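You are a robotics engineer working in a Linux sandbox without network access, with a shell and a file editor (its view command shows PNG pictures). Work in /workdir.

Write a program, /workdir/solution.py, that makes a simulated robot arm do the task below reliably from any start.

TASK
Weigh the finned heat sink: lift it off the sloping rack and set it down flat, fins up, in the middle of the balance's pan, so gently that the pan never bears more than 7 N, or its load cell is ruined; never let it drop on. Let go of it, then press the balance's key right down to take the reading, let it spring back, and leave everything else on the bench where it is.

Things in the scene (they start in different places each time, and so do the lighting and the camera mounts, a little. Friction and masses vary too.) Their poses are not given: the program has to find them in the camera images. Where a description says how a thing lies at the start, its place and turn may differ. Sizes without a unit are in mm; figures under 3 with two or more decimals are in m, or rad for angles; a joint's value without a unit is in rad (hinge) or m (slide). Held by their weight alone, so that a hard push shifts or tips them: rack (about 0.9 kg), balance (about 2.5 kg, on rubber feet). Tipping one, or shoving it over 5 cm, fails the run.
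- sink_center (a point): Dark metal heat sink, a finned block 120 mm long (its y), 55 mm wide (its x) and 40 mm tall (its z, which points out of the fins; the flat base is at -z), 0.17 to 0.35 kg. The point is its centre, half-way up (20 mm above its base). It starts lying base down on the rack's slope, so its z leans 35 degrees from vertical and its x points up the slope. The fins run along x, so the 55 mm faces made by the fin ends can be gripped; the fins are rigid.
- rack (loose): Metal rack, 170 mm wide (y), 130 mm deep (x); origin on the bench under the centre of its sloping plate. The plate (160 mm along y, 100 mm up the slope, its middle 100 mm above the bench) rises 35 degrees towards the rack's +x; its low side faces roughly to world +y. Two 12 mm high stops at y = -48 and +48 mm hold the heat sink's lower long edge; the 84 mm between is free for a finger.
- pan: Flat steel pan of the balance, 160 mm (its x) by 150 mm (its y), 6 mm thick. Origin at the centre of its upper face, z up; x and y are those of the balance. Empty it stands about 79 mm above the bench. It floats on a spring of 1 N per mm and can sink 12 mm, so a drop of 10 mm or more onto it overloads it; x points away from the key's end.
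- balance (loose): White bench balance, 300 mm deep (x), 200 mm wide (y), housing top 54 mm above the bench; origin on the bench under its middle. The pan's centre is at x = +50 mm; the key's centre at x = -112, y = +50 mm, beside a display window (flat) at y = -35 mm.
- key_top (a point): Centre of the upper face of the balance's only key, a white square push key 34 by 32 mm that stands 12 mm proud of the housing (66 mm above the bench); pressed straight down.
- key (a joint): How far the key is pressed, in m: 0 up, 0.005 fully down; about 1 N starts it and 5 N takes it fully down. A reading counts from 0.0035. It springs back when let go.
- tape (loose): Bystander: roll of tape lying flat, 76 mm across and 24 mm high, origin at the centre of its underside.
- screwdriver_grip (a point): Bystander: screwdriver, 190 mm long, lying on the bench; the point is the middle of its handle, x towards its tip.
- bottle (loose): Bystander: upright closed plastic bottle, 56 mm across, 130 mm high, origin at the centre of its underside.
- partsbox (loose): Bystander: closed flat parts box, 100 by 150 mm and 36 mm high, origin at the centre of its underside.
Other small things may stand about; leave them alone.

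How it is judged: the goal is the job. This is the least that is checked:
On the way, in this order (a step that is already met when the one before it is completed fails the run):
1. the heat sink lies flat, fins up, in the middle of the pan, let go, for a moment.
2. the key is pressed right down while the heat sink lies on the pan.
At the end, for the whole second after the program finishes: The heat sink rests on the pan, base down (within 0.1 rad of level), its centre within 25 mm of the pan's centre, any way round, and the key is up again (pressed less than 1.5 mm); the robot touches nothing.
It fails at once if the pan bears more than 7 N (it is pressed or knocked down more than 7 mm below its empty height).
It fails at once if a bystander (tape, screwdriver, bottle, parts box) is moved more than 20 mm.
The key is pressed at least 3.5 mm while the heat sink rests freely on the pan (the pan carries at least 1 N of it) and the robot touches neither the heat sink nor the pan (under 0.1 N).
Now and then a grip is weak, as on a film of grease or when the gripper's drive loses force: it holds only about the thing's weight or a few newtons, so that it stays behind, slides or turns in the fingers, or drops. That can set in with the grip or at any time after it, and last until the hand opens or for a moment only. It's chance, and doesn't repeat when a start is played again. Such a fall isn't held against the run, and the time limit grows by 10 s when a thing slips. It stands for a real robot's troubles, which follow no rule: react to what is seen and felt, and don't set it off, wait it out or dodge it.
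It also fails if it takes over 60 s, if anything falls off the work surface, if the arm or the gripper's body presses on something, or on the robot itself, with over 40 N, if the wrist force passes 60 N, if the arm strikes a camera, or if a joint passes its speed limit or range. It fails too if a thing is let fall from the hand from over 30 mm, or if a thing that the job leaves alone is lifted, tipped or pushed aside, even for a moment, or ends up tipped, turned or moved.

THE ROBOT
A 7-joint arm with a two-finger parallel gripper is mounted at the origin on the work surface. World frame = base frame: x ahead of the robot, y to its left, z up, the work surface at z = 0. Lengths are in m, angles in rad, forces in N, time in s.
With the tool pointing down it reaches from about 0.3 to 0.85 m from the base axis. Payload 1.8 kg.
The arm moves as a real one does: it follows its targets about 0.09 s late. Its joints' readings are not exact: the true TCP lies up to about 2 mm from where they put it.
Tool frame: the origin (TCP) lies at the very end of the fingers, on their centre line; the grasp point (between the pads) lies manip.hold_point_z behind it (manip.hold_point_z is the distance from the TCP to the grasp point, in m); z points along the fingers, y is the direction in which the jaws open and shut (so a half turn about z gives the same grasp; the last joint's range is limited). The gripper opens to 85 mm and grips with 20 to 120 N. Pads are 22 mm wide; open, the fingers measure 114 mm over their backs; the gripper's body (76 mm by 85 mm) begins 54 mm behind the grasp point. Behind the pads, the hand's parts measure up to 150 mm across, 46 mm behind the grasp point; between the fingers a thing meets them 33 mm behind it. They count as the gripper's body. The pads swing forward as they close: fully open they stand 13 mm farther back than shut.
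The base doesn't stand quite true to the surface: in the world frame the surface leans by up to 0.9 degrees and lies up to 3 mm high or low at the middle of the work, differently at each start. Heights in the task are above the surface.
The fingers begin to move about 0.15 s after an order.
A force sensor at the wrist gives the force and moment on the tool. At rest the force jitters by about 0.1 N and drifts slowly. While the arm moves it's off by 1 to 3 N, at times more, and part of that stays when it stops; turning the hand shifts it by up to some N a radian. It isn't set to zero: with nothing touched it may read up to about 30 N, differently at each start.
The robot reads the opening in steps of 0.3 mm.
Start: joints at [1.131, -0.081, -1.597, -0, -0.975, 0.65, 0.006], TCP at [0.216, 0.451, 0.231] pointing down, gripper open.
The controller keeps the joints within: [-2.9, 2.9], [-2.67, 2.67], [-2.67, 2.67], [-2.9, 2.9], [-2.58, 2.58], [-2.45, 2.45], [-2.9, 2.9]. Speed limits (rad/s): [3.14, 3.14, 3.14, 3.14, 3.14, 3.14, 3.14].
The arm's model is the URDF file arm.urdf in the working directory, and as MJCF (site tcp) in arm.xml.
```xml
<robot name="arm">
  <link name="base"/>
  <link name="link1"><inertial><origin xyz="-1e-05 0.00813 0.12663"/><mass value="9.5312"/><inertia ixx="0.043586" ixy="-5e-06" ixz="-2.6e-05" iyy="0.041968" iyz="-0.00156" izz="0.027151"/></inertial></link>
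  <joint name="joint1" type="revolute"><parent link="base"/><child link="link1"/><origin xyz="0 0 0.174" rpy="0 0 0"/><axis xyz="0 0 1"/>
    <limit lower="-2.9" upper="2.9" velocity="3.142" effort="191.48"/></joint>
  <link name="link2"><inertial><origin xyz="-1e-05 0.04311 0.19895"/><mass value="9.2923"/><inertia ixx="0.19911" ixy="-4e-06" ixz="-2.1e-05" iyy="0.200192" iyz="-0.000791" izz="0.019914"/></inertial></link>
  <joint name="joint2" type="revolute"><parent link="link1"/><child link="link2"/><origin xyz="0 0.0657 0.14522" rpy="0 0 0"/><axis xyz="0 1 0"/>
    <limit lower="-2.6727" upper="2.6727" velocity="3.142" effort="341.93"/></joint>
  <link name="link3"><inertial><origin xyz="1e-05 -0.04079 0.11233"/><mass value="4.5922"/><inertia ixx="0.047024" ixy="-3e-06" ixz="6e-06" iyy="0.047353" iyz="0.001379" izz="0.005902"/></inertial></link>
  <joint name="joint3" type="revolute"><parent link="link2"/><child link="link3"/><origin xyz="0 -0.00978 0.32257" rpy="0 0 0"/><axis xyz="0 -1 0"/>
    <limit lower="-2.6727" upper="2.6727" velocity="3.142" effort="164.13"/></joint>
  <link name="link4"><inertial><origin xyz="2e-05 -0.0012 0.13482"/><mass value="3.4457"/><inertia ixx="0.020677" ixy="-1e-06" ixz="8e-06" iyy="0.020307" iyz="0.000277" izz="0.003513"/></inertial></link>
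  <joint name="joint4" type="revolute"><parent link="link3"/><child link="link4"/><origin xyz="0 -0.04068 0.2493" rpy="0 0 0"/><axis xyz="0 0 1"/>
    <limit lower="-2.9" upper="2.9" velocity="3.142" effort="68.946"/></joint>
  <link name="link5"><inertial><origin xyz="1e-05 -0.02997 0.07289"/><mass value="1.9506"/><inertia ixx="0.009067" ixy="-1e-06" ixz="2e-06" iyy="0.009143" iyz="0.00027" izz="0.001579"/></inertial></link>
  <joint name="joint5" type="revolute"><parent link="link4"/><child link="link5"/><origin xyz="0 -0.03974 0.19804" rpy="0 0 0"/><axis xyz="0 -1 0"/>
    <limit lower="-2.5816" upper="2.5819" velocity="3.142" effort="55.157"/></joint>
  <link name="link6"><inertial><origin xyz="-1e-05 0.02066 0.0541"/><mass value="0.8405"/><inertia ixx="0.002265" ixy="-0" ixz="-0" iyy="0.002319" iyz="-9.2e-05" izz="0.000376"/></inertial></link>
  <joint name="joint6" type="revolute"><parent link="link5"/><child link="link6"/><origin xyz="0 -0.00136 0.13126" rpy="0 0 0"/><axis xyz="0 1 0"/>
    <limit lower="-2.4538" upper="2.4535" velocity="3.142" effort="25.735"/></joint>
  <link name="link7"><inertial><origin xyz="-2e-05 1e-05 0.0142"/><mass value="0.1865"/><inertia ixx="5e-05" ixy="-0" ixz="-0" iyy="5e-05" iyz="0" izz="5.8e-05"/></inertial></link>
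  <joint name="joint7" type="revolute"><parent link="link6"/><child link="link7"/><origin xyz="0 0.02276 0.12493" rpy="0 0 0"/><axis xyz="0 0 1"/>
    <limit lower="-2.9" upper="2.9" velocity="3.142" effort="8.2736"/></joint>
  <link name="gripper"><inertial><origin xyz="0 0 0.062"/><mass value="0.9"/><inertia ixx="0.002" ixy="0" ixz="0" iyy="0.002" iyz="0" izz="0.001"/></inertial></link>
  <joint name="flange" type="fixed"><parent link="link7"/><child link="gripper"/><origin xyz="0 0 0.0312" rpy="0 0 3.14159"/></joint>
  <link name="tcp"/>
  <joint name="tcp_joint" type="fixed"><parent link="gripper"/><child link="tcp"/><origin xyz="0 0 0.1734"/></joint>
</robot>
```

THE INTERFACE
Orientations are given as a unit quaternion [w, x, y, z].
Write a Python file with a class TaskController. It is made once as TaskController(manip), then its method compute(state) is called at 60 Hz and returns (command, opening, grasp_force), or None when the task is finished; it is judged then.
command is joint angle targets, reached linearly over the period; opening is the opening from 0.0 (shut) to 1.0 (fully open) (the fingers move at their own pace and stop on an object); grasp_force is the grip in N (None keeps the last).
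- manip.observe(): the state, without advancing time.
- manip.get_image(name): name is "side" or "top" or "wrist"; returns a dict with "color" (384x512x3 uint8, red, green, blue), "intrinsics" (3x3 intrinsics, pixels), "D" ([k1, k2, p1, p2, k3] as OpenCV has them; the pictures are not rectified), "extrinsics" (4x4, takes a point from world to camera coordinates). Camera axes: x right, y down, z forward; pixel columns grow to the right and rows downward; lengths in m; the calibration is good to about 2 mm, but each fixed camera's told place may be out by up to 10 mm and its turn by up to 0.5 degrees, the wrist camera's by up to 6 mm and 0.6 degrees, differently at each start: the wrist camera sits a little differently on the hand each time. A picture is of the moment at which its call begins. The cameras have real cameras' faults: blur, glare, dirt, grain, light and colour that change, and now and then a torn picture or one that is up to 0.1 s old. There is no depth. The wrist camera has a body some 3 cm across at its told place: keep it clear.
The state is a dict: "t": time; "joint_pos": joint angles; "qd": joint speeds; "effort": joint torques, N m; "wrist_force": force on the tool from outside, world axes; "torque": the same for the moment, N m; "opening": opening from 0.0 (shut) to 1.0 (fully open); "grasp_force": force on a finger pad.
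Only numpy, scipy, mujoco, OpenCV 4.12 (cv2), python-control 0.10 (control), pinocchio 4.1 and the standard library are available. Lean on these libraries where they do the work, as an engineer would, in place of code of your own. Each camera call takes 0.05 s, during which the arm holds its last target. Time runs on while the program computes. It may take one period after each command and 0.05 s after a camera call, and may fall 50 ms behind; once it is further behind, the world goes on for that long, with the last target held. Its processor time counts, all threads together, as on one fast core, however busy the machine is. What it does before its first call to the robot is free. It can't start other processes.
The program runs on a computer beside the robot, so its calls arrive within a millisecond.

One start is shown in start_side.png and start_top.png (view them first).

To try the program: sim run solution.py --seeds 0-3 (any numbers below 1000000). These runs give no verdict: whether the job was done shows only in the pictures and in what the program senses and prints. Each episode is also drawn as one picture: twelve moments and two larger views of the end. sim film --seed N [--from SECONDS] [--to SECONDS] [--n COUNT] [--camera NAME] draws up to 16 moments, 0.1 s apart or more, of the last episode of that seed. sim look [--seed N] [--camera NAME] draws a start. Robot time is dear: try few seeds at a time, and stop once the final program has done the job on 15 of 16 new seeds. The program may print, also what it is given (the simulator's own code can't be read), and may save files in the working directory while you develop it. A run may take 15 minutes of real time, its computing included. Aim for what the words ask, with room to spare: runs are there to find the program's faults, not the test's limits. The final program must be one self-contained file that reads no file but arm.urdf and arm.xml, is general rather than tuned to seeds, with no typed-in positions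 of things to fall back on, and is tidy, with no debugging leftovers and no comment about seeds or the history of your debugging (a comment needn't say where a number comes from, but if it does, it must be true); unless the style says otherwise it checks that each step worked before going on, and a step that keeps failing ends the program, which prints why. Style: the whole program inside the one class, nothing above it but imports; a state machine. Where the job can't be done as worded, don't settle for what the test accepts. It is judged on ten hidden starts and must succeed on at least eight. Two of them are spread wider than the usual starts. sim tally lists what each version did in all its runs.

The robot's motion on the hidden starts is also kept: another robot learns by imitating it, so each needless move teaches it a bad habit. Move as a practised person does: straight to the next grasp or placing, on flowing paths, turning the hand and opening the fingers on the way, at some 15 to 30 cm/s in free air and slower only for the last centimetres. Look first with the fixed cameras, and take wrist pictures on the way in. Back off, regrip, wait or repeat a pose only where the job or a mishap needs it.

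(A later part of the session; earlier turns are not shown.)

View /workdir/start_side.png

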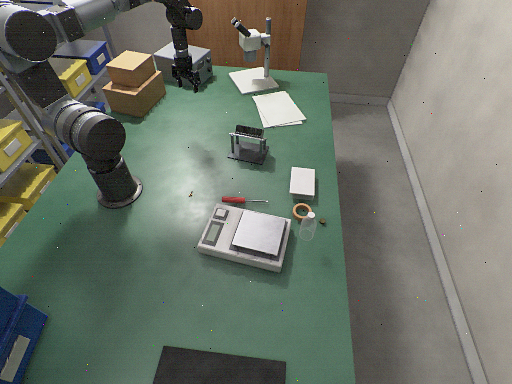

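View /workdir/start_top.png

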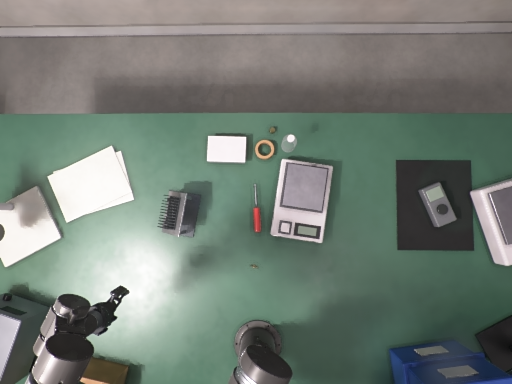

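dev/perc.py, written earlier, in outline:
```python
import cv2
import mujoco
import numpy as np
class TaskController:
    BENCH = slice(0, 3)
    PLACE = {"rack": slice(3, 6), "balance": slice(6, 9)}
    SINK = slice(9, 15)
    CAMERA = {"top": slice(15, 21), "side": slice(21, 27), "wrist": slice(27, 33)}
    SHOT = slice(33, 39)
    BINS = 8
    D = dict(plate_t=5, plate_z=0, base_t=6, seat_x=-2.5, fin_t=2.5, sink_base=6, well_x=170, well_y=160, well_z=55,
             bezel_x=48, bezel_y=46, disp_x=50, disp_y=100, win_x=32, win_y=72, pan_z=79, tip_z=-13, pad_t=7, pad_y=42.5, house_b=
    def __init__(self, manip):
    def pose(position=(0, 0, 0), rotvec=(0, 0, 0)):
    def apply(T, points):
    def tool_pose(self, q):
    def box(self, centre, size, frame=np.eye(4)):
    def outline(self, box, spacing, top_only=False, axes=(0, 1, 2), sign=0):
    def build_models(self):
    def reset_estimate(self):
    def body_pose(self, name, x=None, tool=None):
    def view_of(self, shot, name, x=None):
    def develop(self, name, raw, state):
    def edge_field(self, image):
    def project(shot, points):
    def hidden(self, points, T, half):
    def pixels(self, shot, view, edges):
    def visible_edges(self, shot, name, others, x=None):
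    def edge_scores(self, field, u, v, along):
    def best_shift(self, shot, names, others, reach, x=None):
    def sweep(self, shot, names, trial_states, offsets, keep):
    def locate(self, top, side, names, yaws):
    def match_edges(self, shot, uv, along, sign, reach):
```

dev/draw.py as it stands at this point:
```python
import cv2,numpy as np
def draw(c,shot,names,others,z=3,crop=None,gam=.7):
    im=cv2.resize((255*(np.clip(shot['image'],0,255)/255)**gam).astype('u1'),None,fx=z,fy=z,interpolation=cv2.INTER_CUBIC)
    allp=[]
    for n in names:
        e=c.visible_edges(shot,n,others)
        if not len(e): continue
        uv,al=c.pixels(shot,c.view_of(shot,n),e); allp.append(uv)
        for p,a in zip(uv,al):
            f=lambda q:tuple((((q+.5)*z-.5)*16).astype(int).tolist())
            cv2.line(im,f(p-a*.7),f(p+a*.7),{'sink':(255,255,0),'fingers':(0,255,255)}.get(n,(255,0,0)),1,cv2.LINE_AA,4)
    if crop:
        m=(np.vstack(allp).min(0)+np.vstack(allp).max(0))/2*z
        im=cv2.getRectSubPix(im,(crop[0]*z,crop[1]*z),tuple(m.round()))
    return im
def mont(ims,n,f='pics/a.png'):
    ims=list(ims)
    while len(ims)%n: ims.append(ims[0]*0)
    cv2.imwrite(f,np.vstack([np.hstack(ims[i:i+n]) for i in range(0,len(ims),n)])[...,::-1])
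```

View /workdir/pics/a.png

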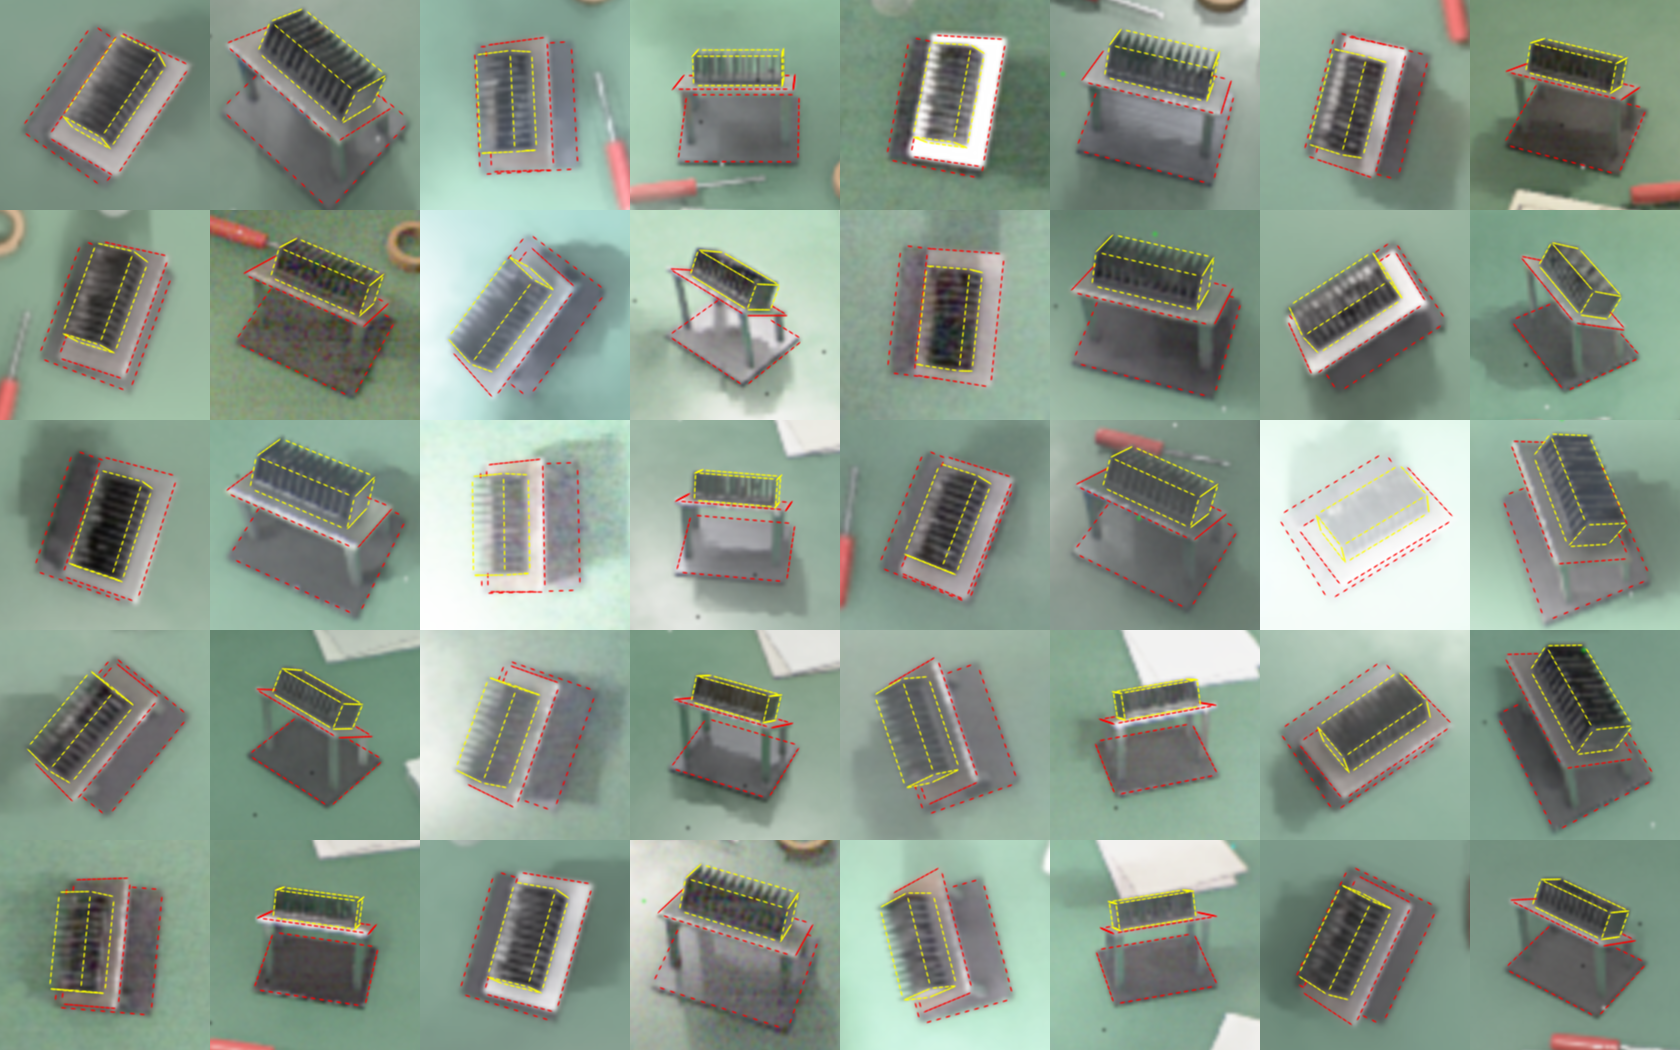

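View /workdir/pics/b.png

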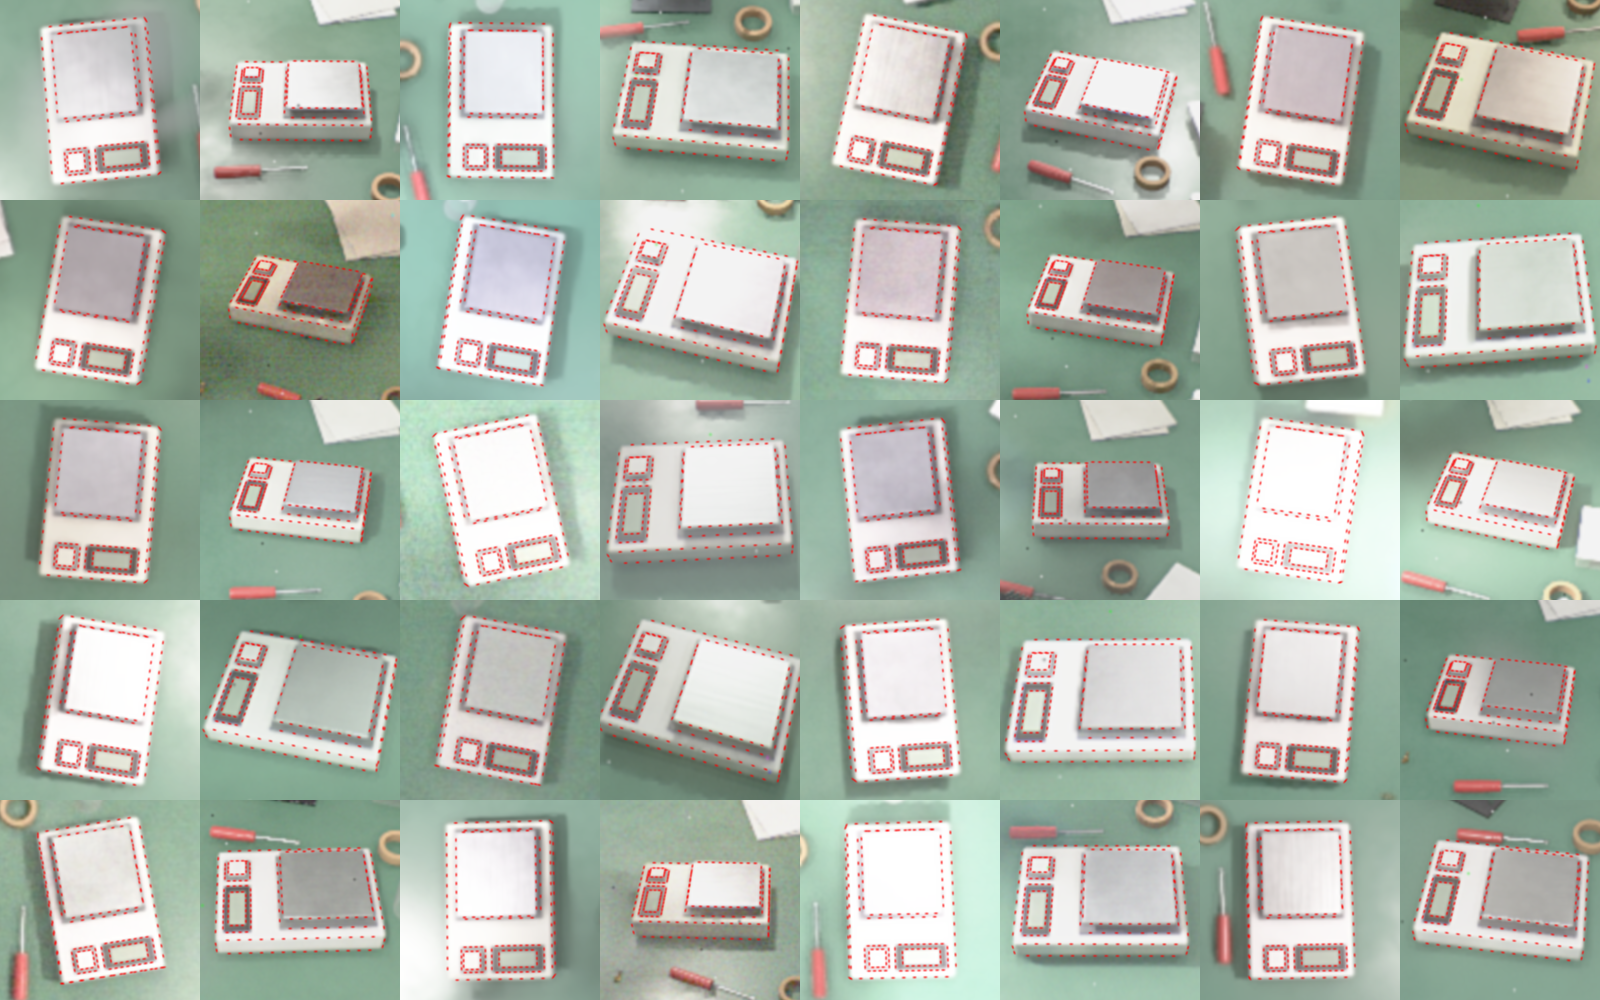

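```bash
cd /workdir; cat > dev/t2.py <<'E'
import sys,pickle,time; sys.path.insert(0,'dev')
from perc import *; from draw import *
np.set_printoptions(precision=1,suppress=True,linewidth=200)
log,pics=pickle.load(open('data/ex.pkl','rb'))
c=TaskController(None)
S=[c.develop(n,im,st) for n,st,im in pics]; top,side,wr=S[:3]
c.locate(top,side,['rack','sink'],np.radians(np.arange(-180,1,7.5)))
c.locate(top,side,['balance'],np.radians(np.arange(-48,49,6)))
O=['rack','sink','balance'];G=[['rack','sink'],['balance']]
c.refine(top,G,O,3);c.refine(side,G,O,8);c.refine(wr,[['fingers']],[],18)
A=[]
for i,s in enumerate(S[3:]):
    if i==5: continue
    t=time.process_time();r=c.refine(s,G,O,20 if i==0 else 8)
    print(i,r,round(time.process_time()-t,3),c.body_pose('sink')[:3,3]*1e3,c.body_pose('balance')[:3,3]*1e3,c.x[27:36]*1e3,c.x[:3]*1e3)
    if i in(0,3,4,6): A.append(draw(c,s,O+['fingers'],O,3)[150:950,300:1250])
mont(A,2)
# mean of the aligned start pictures, to see the fingers
ims=[]
for k in range(20):
    d=pickle.load(open(f'data/g{k}.pkl','rb')); c=TaskController(None); s=c.develop('wrist',d['wrist'][0],d['st']); c.refine(s,[['fingers']],[],18)
    ims.append(draw(c,s,['fingers'],[],2)[450:680,230:980])
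mont(ims,2,'pics/b.png')
E
OMP_NUM_THREADS=1 python dev/t2.py
```

View /workdir/pics/a.png

View /workdir/pics/b.png

```text
0 {'rack': 0.79, 'sink': 0.67, 'balance': 0.64} 0.086 [524.3 137.5 114.3] [ 607.  -161.5   -1.7] [ 4.5 -1.3  0.5  3.5  0.4  2.   0.   0.  -0. ] [-1.   1.   9.5]
1 {'rack': 0.78, 'sink': 0.63, 'balance': 0.61} 0.061 [524.4 137.5 114.4] [ 607.1 -161.2   -1.8] [ 4.6 -1.2  0.5  4.3 -0.1  2.9 -0.   0.1 -0.4] [-1.   0.8 12.1]
2 {'rack': 0.69, 'sink': 0.62, 'balance': 0.6} 0.06 [524.5 137.4 114.4] [ 607.2 -161.1   -1.7] [ 4.7 -1.1  0.5  4.9 -0.2  3.1 -0.   0.  -0. ] [-0.9  0.4 12.9]
3 {'rack': 0.63, 'sink': 0.58, 'balance': 0.59} 0.063 [524.3 137.1 114.2] [ 607.1 -161.5   -1.8] [ 4.6 -1.1  0.5  5.   0.2  3.3 -0.1 -0.1 -0.1] [-1.  -0.4 14.2]
4 {'rack': 0.64, 'sink': 0.48, 'balance': 0.48} 0.084 [524.4 136.8 114. ] [ 607.  -162.3   -2. ] [ 4.6 -1.2  0.8  5.   0.4  3.9 -0.2  0.1  0.3] [-1.2 -0.3 14.3]
6 {'rack': 0.61, 'balance': 0.53} 0.045 [524.5 136.5 113.7] [ 607.4 -162.9   -1.9] [ 4.5 -1.2  1.   5.4  1.4  3.5 -0.2  0.1  0.1] [-1.3 -1.5 14.4]
7 {'rack': 0.52, 'balance': 0.37} 0.047 [524.5 136.2 113.4] [ 607.8 -163.5   -2.3] [ 4.4 -1.1  1.1  6.1  2.   2.6 -0.4  0.1 -0.1] [-1.7 -1.7 14.9]
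8 {'balance': 0.21} 0.042 [524.6 136.1 113.3] [ 608.1 -163.7   -2.2] [ 4.3 -1.   1.2  6.9  2.6  2.2 -0.1  0.2  0.1] [-1.7 -2.2 14.9]
```

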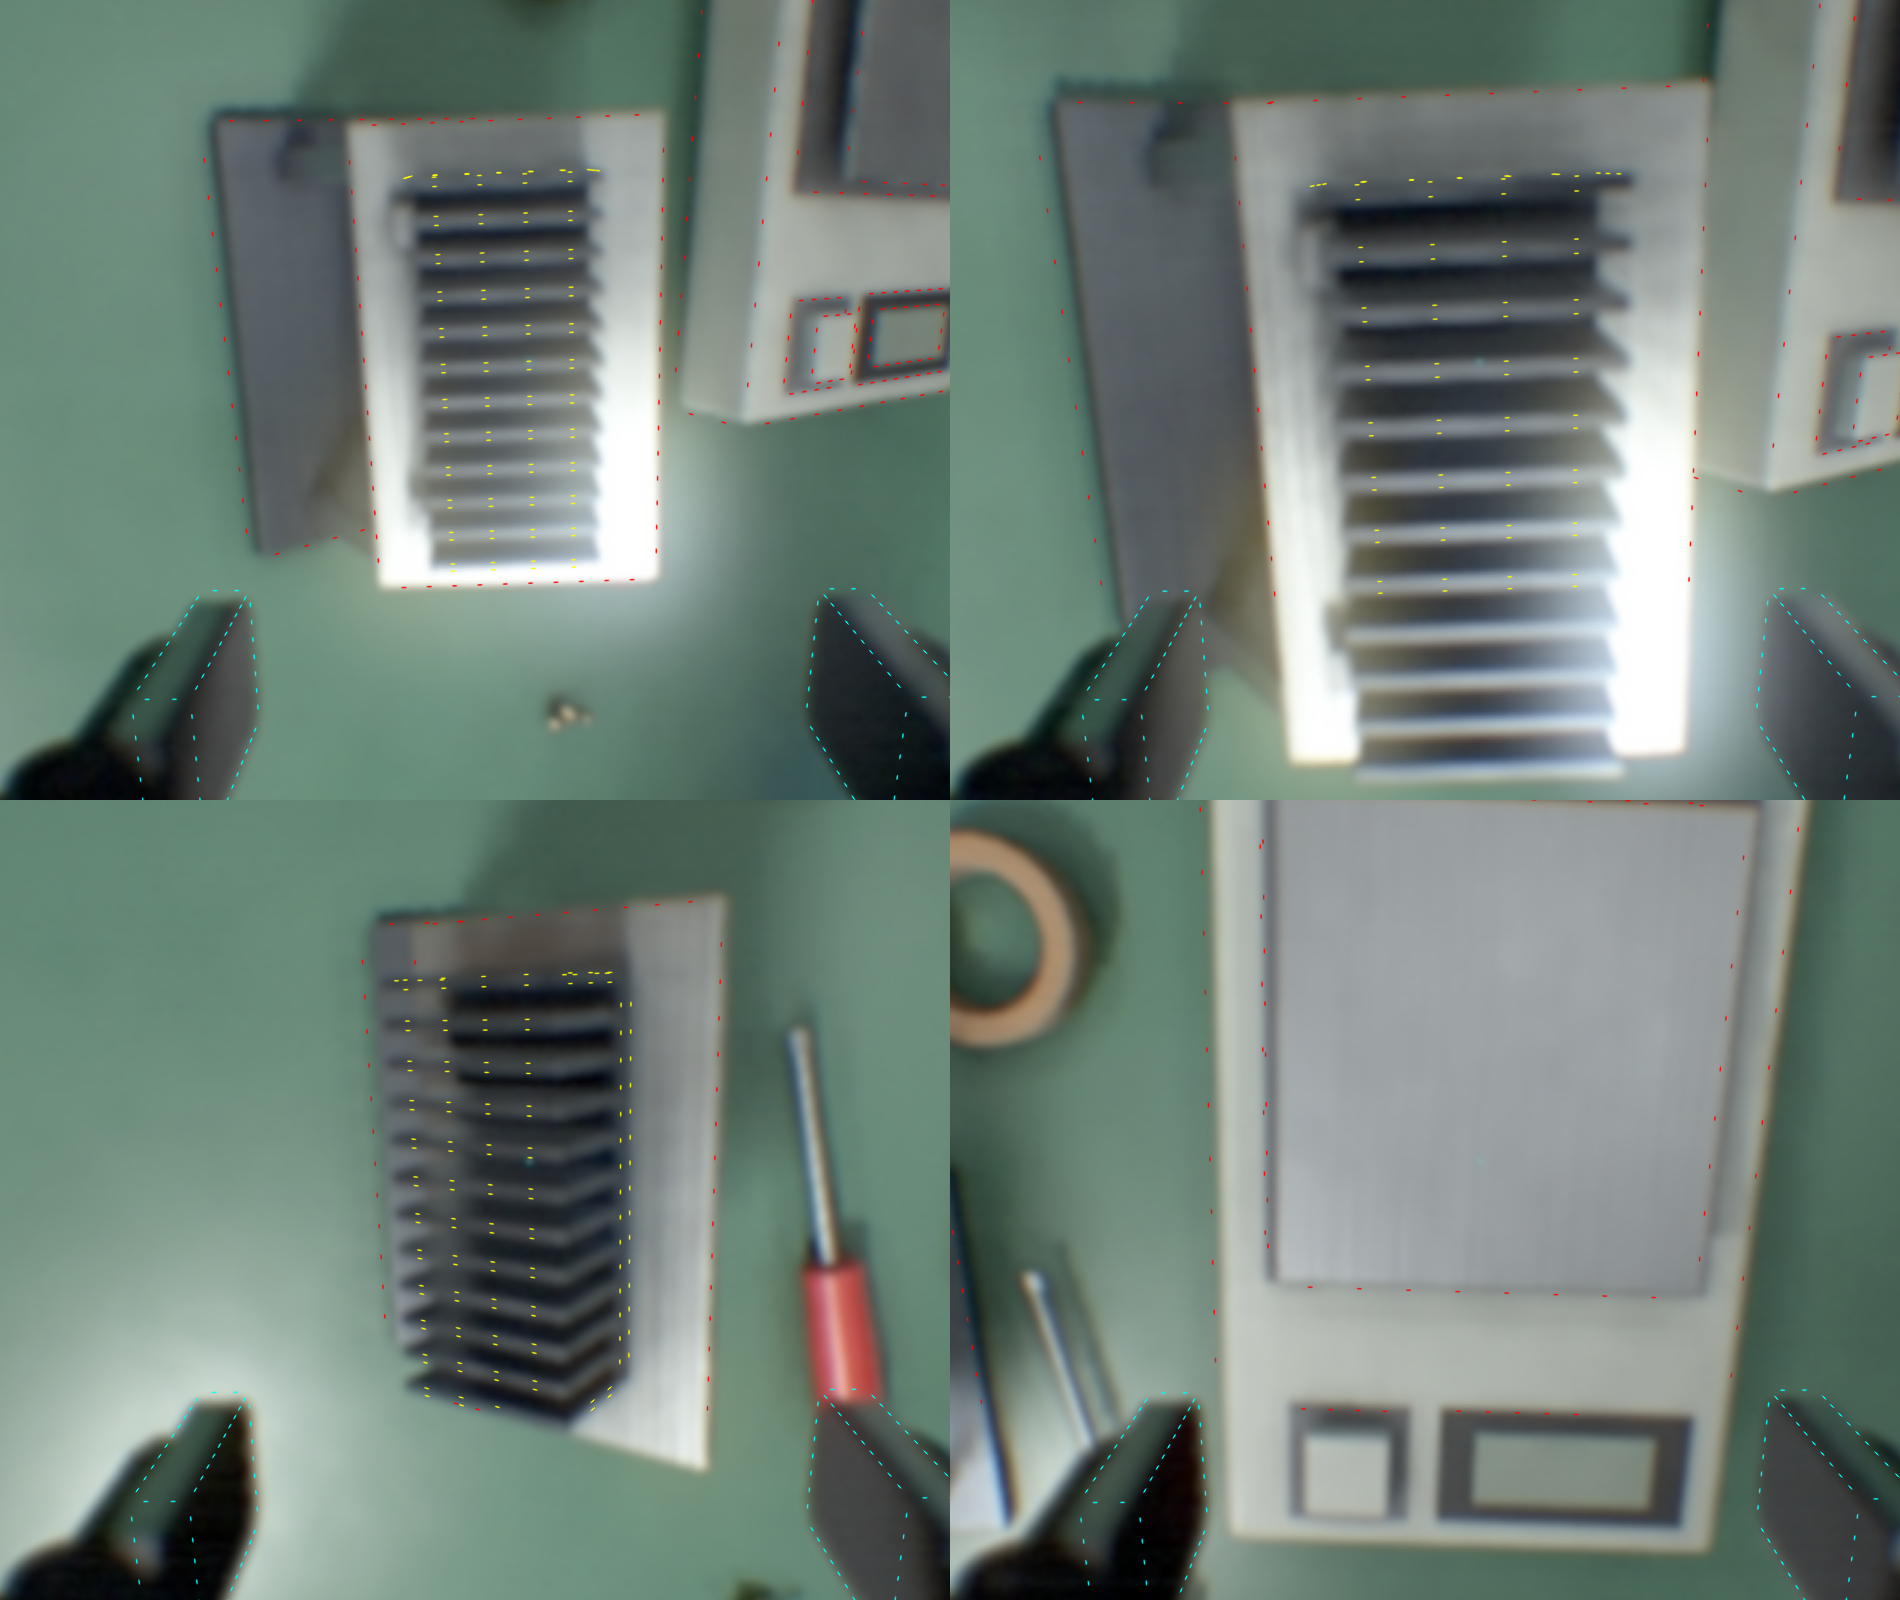

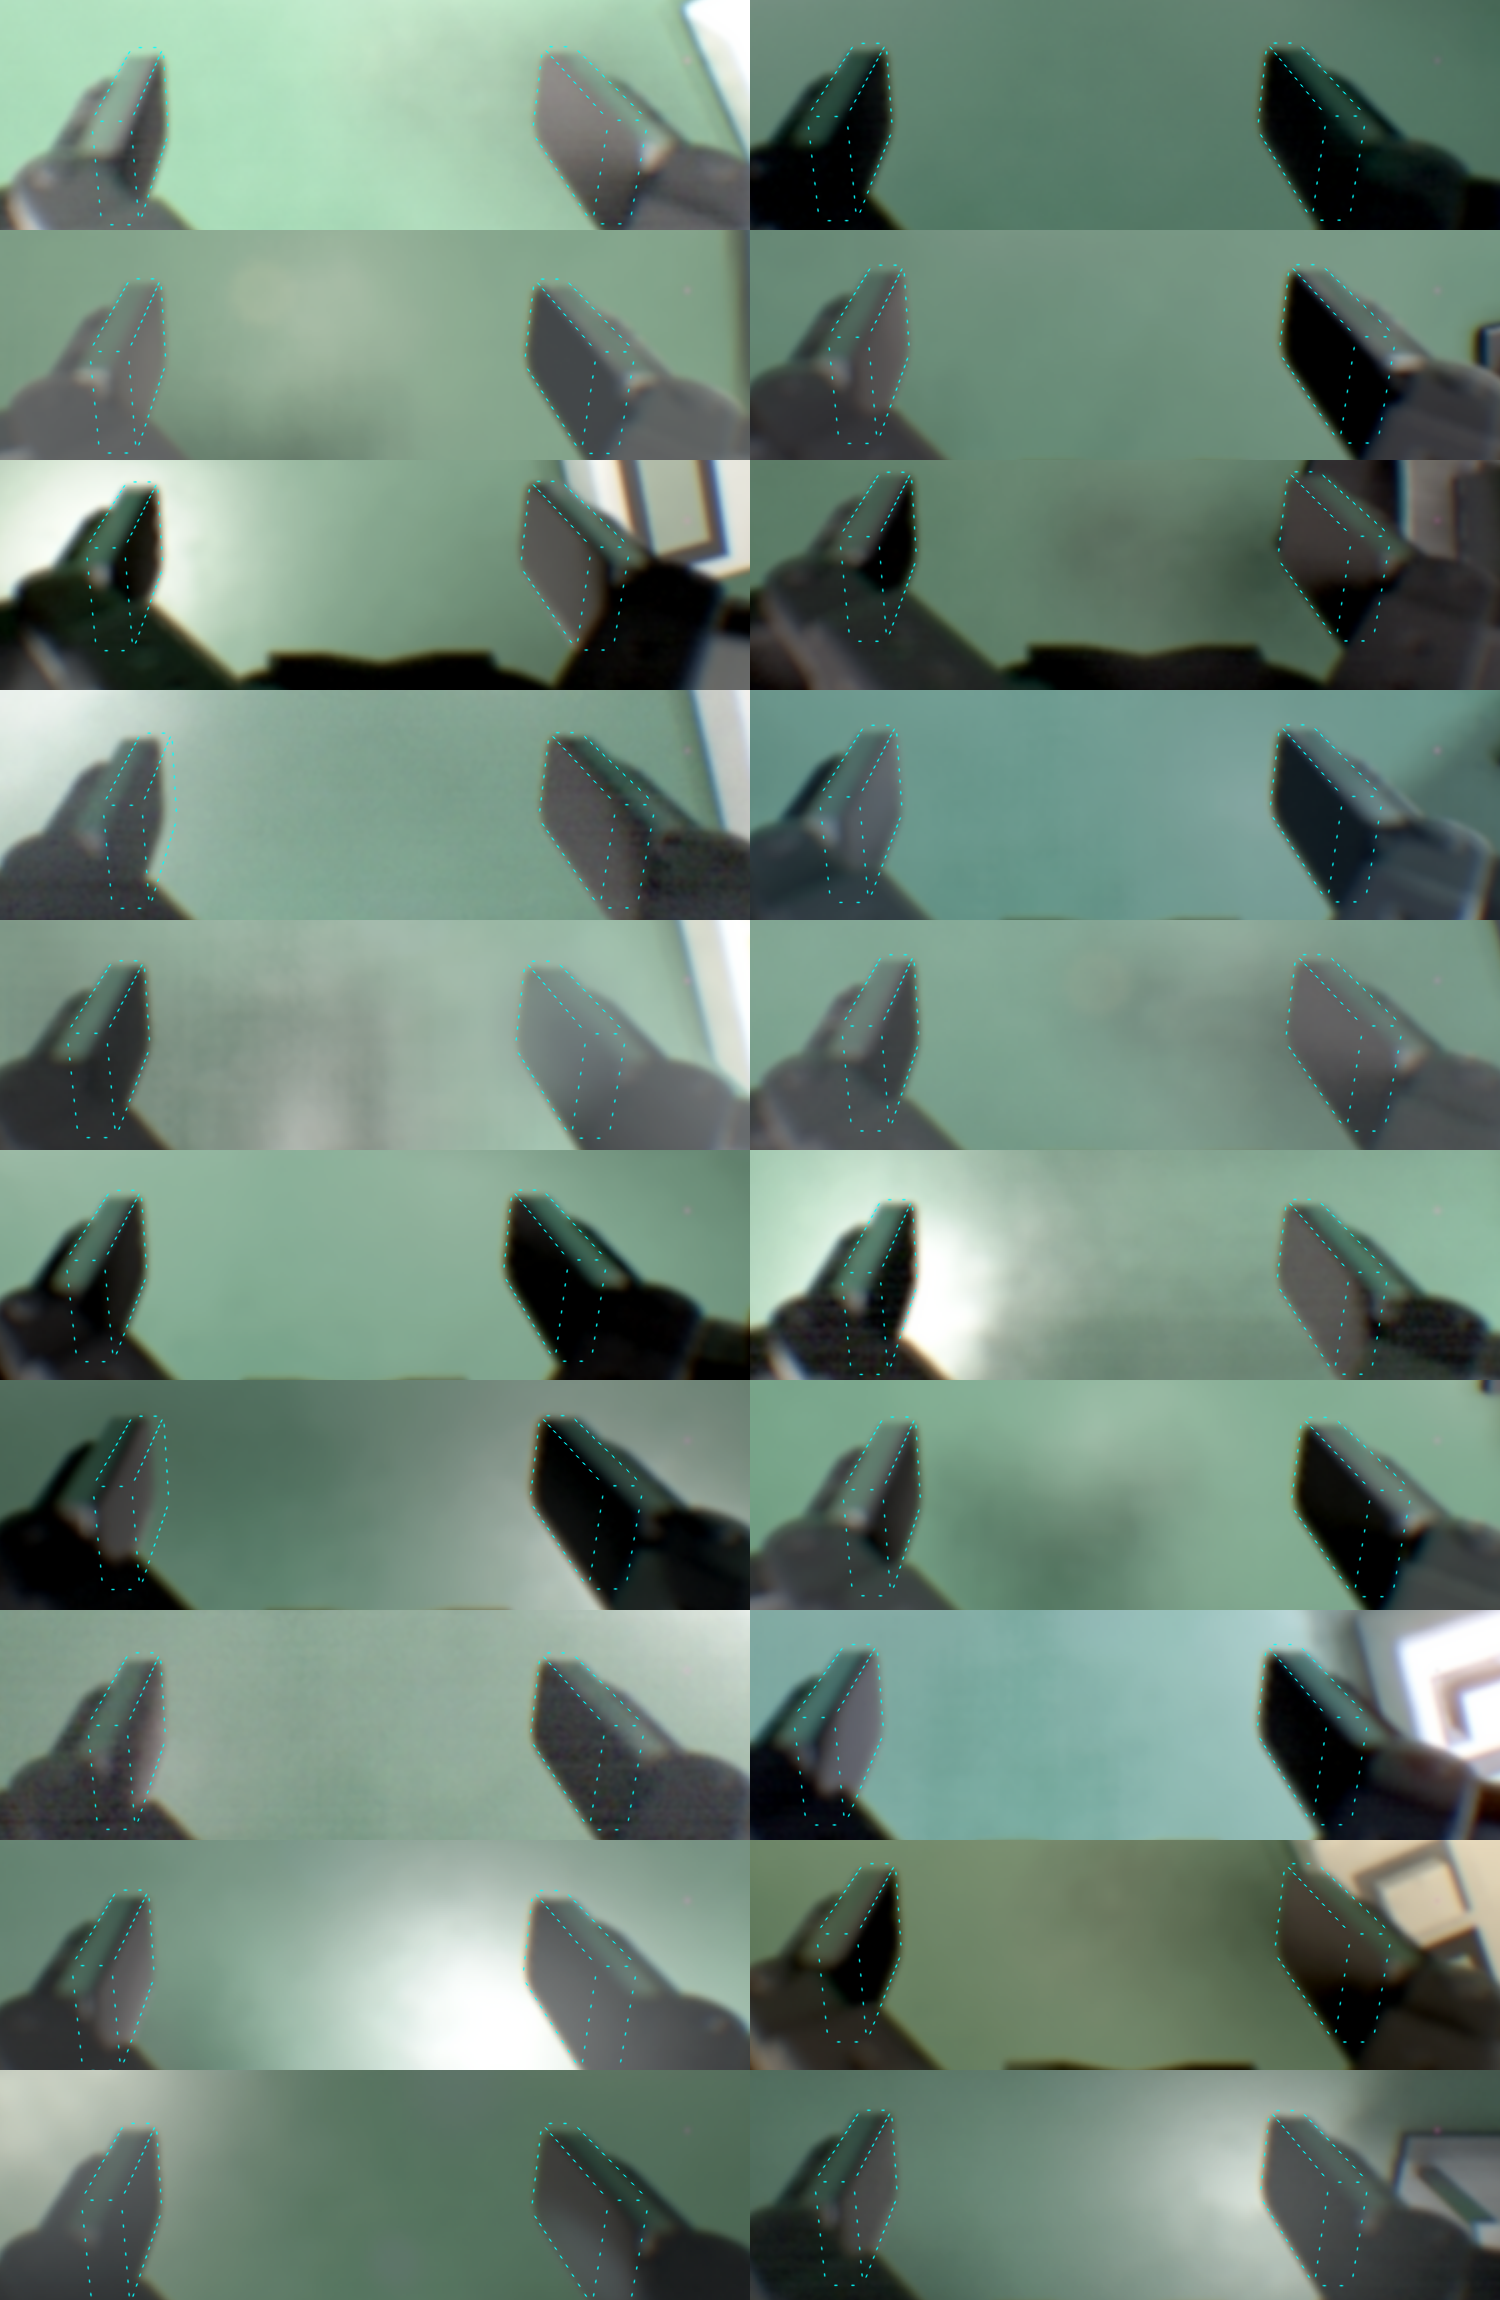

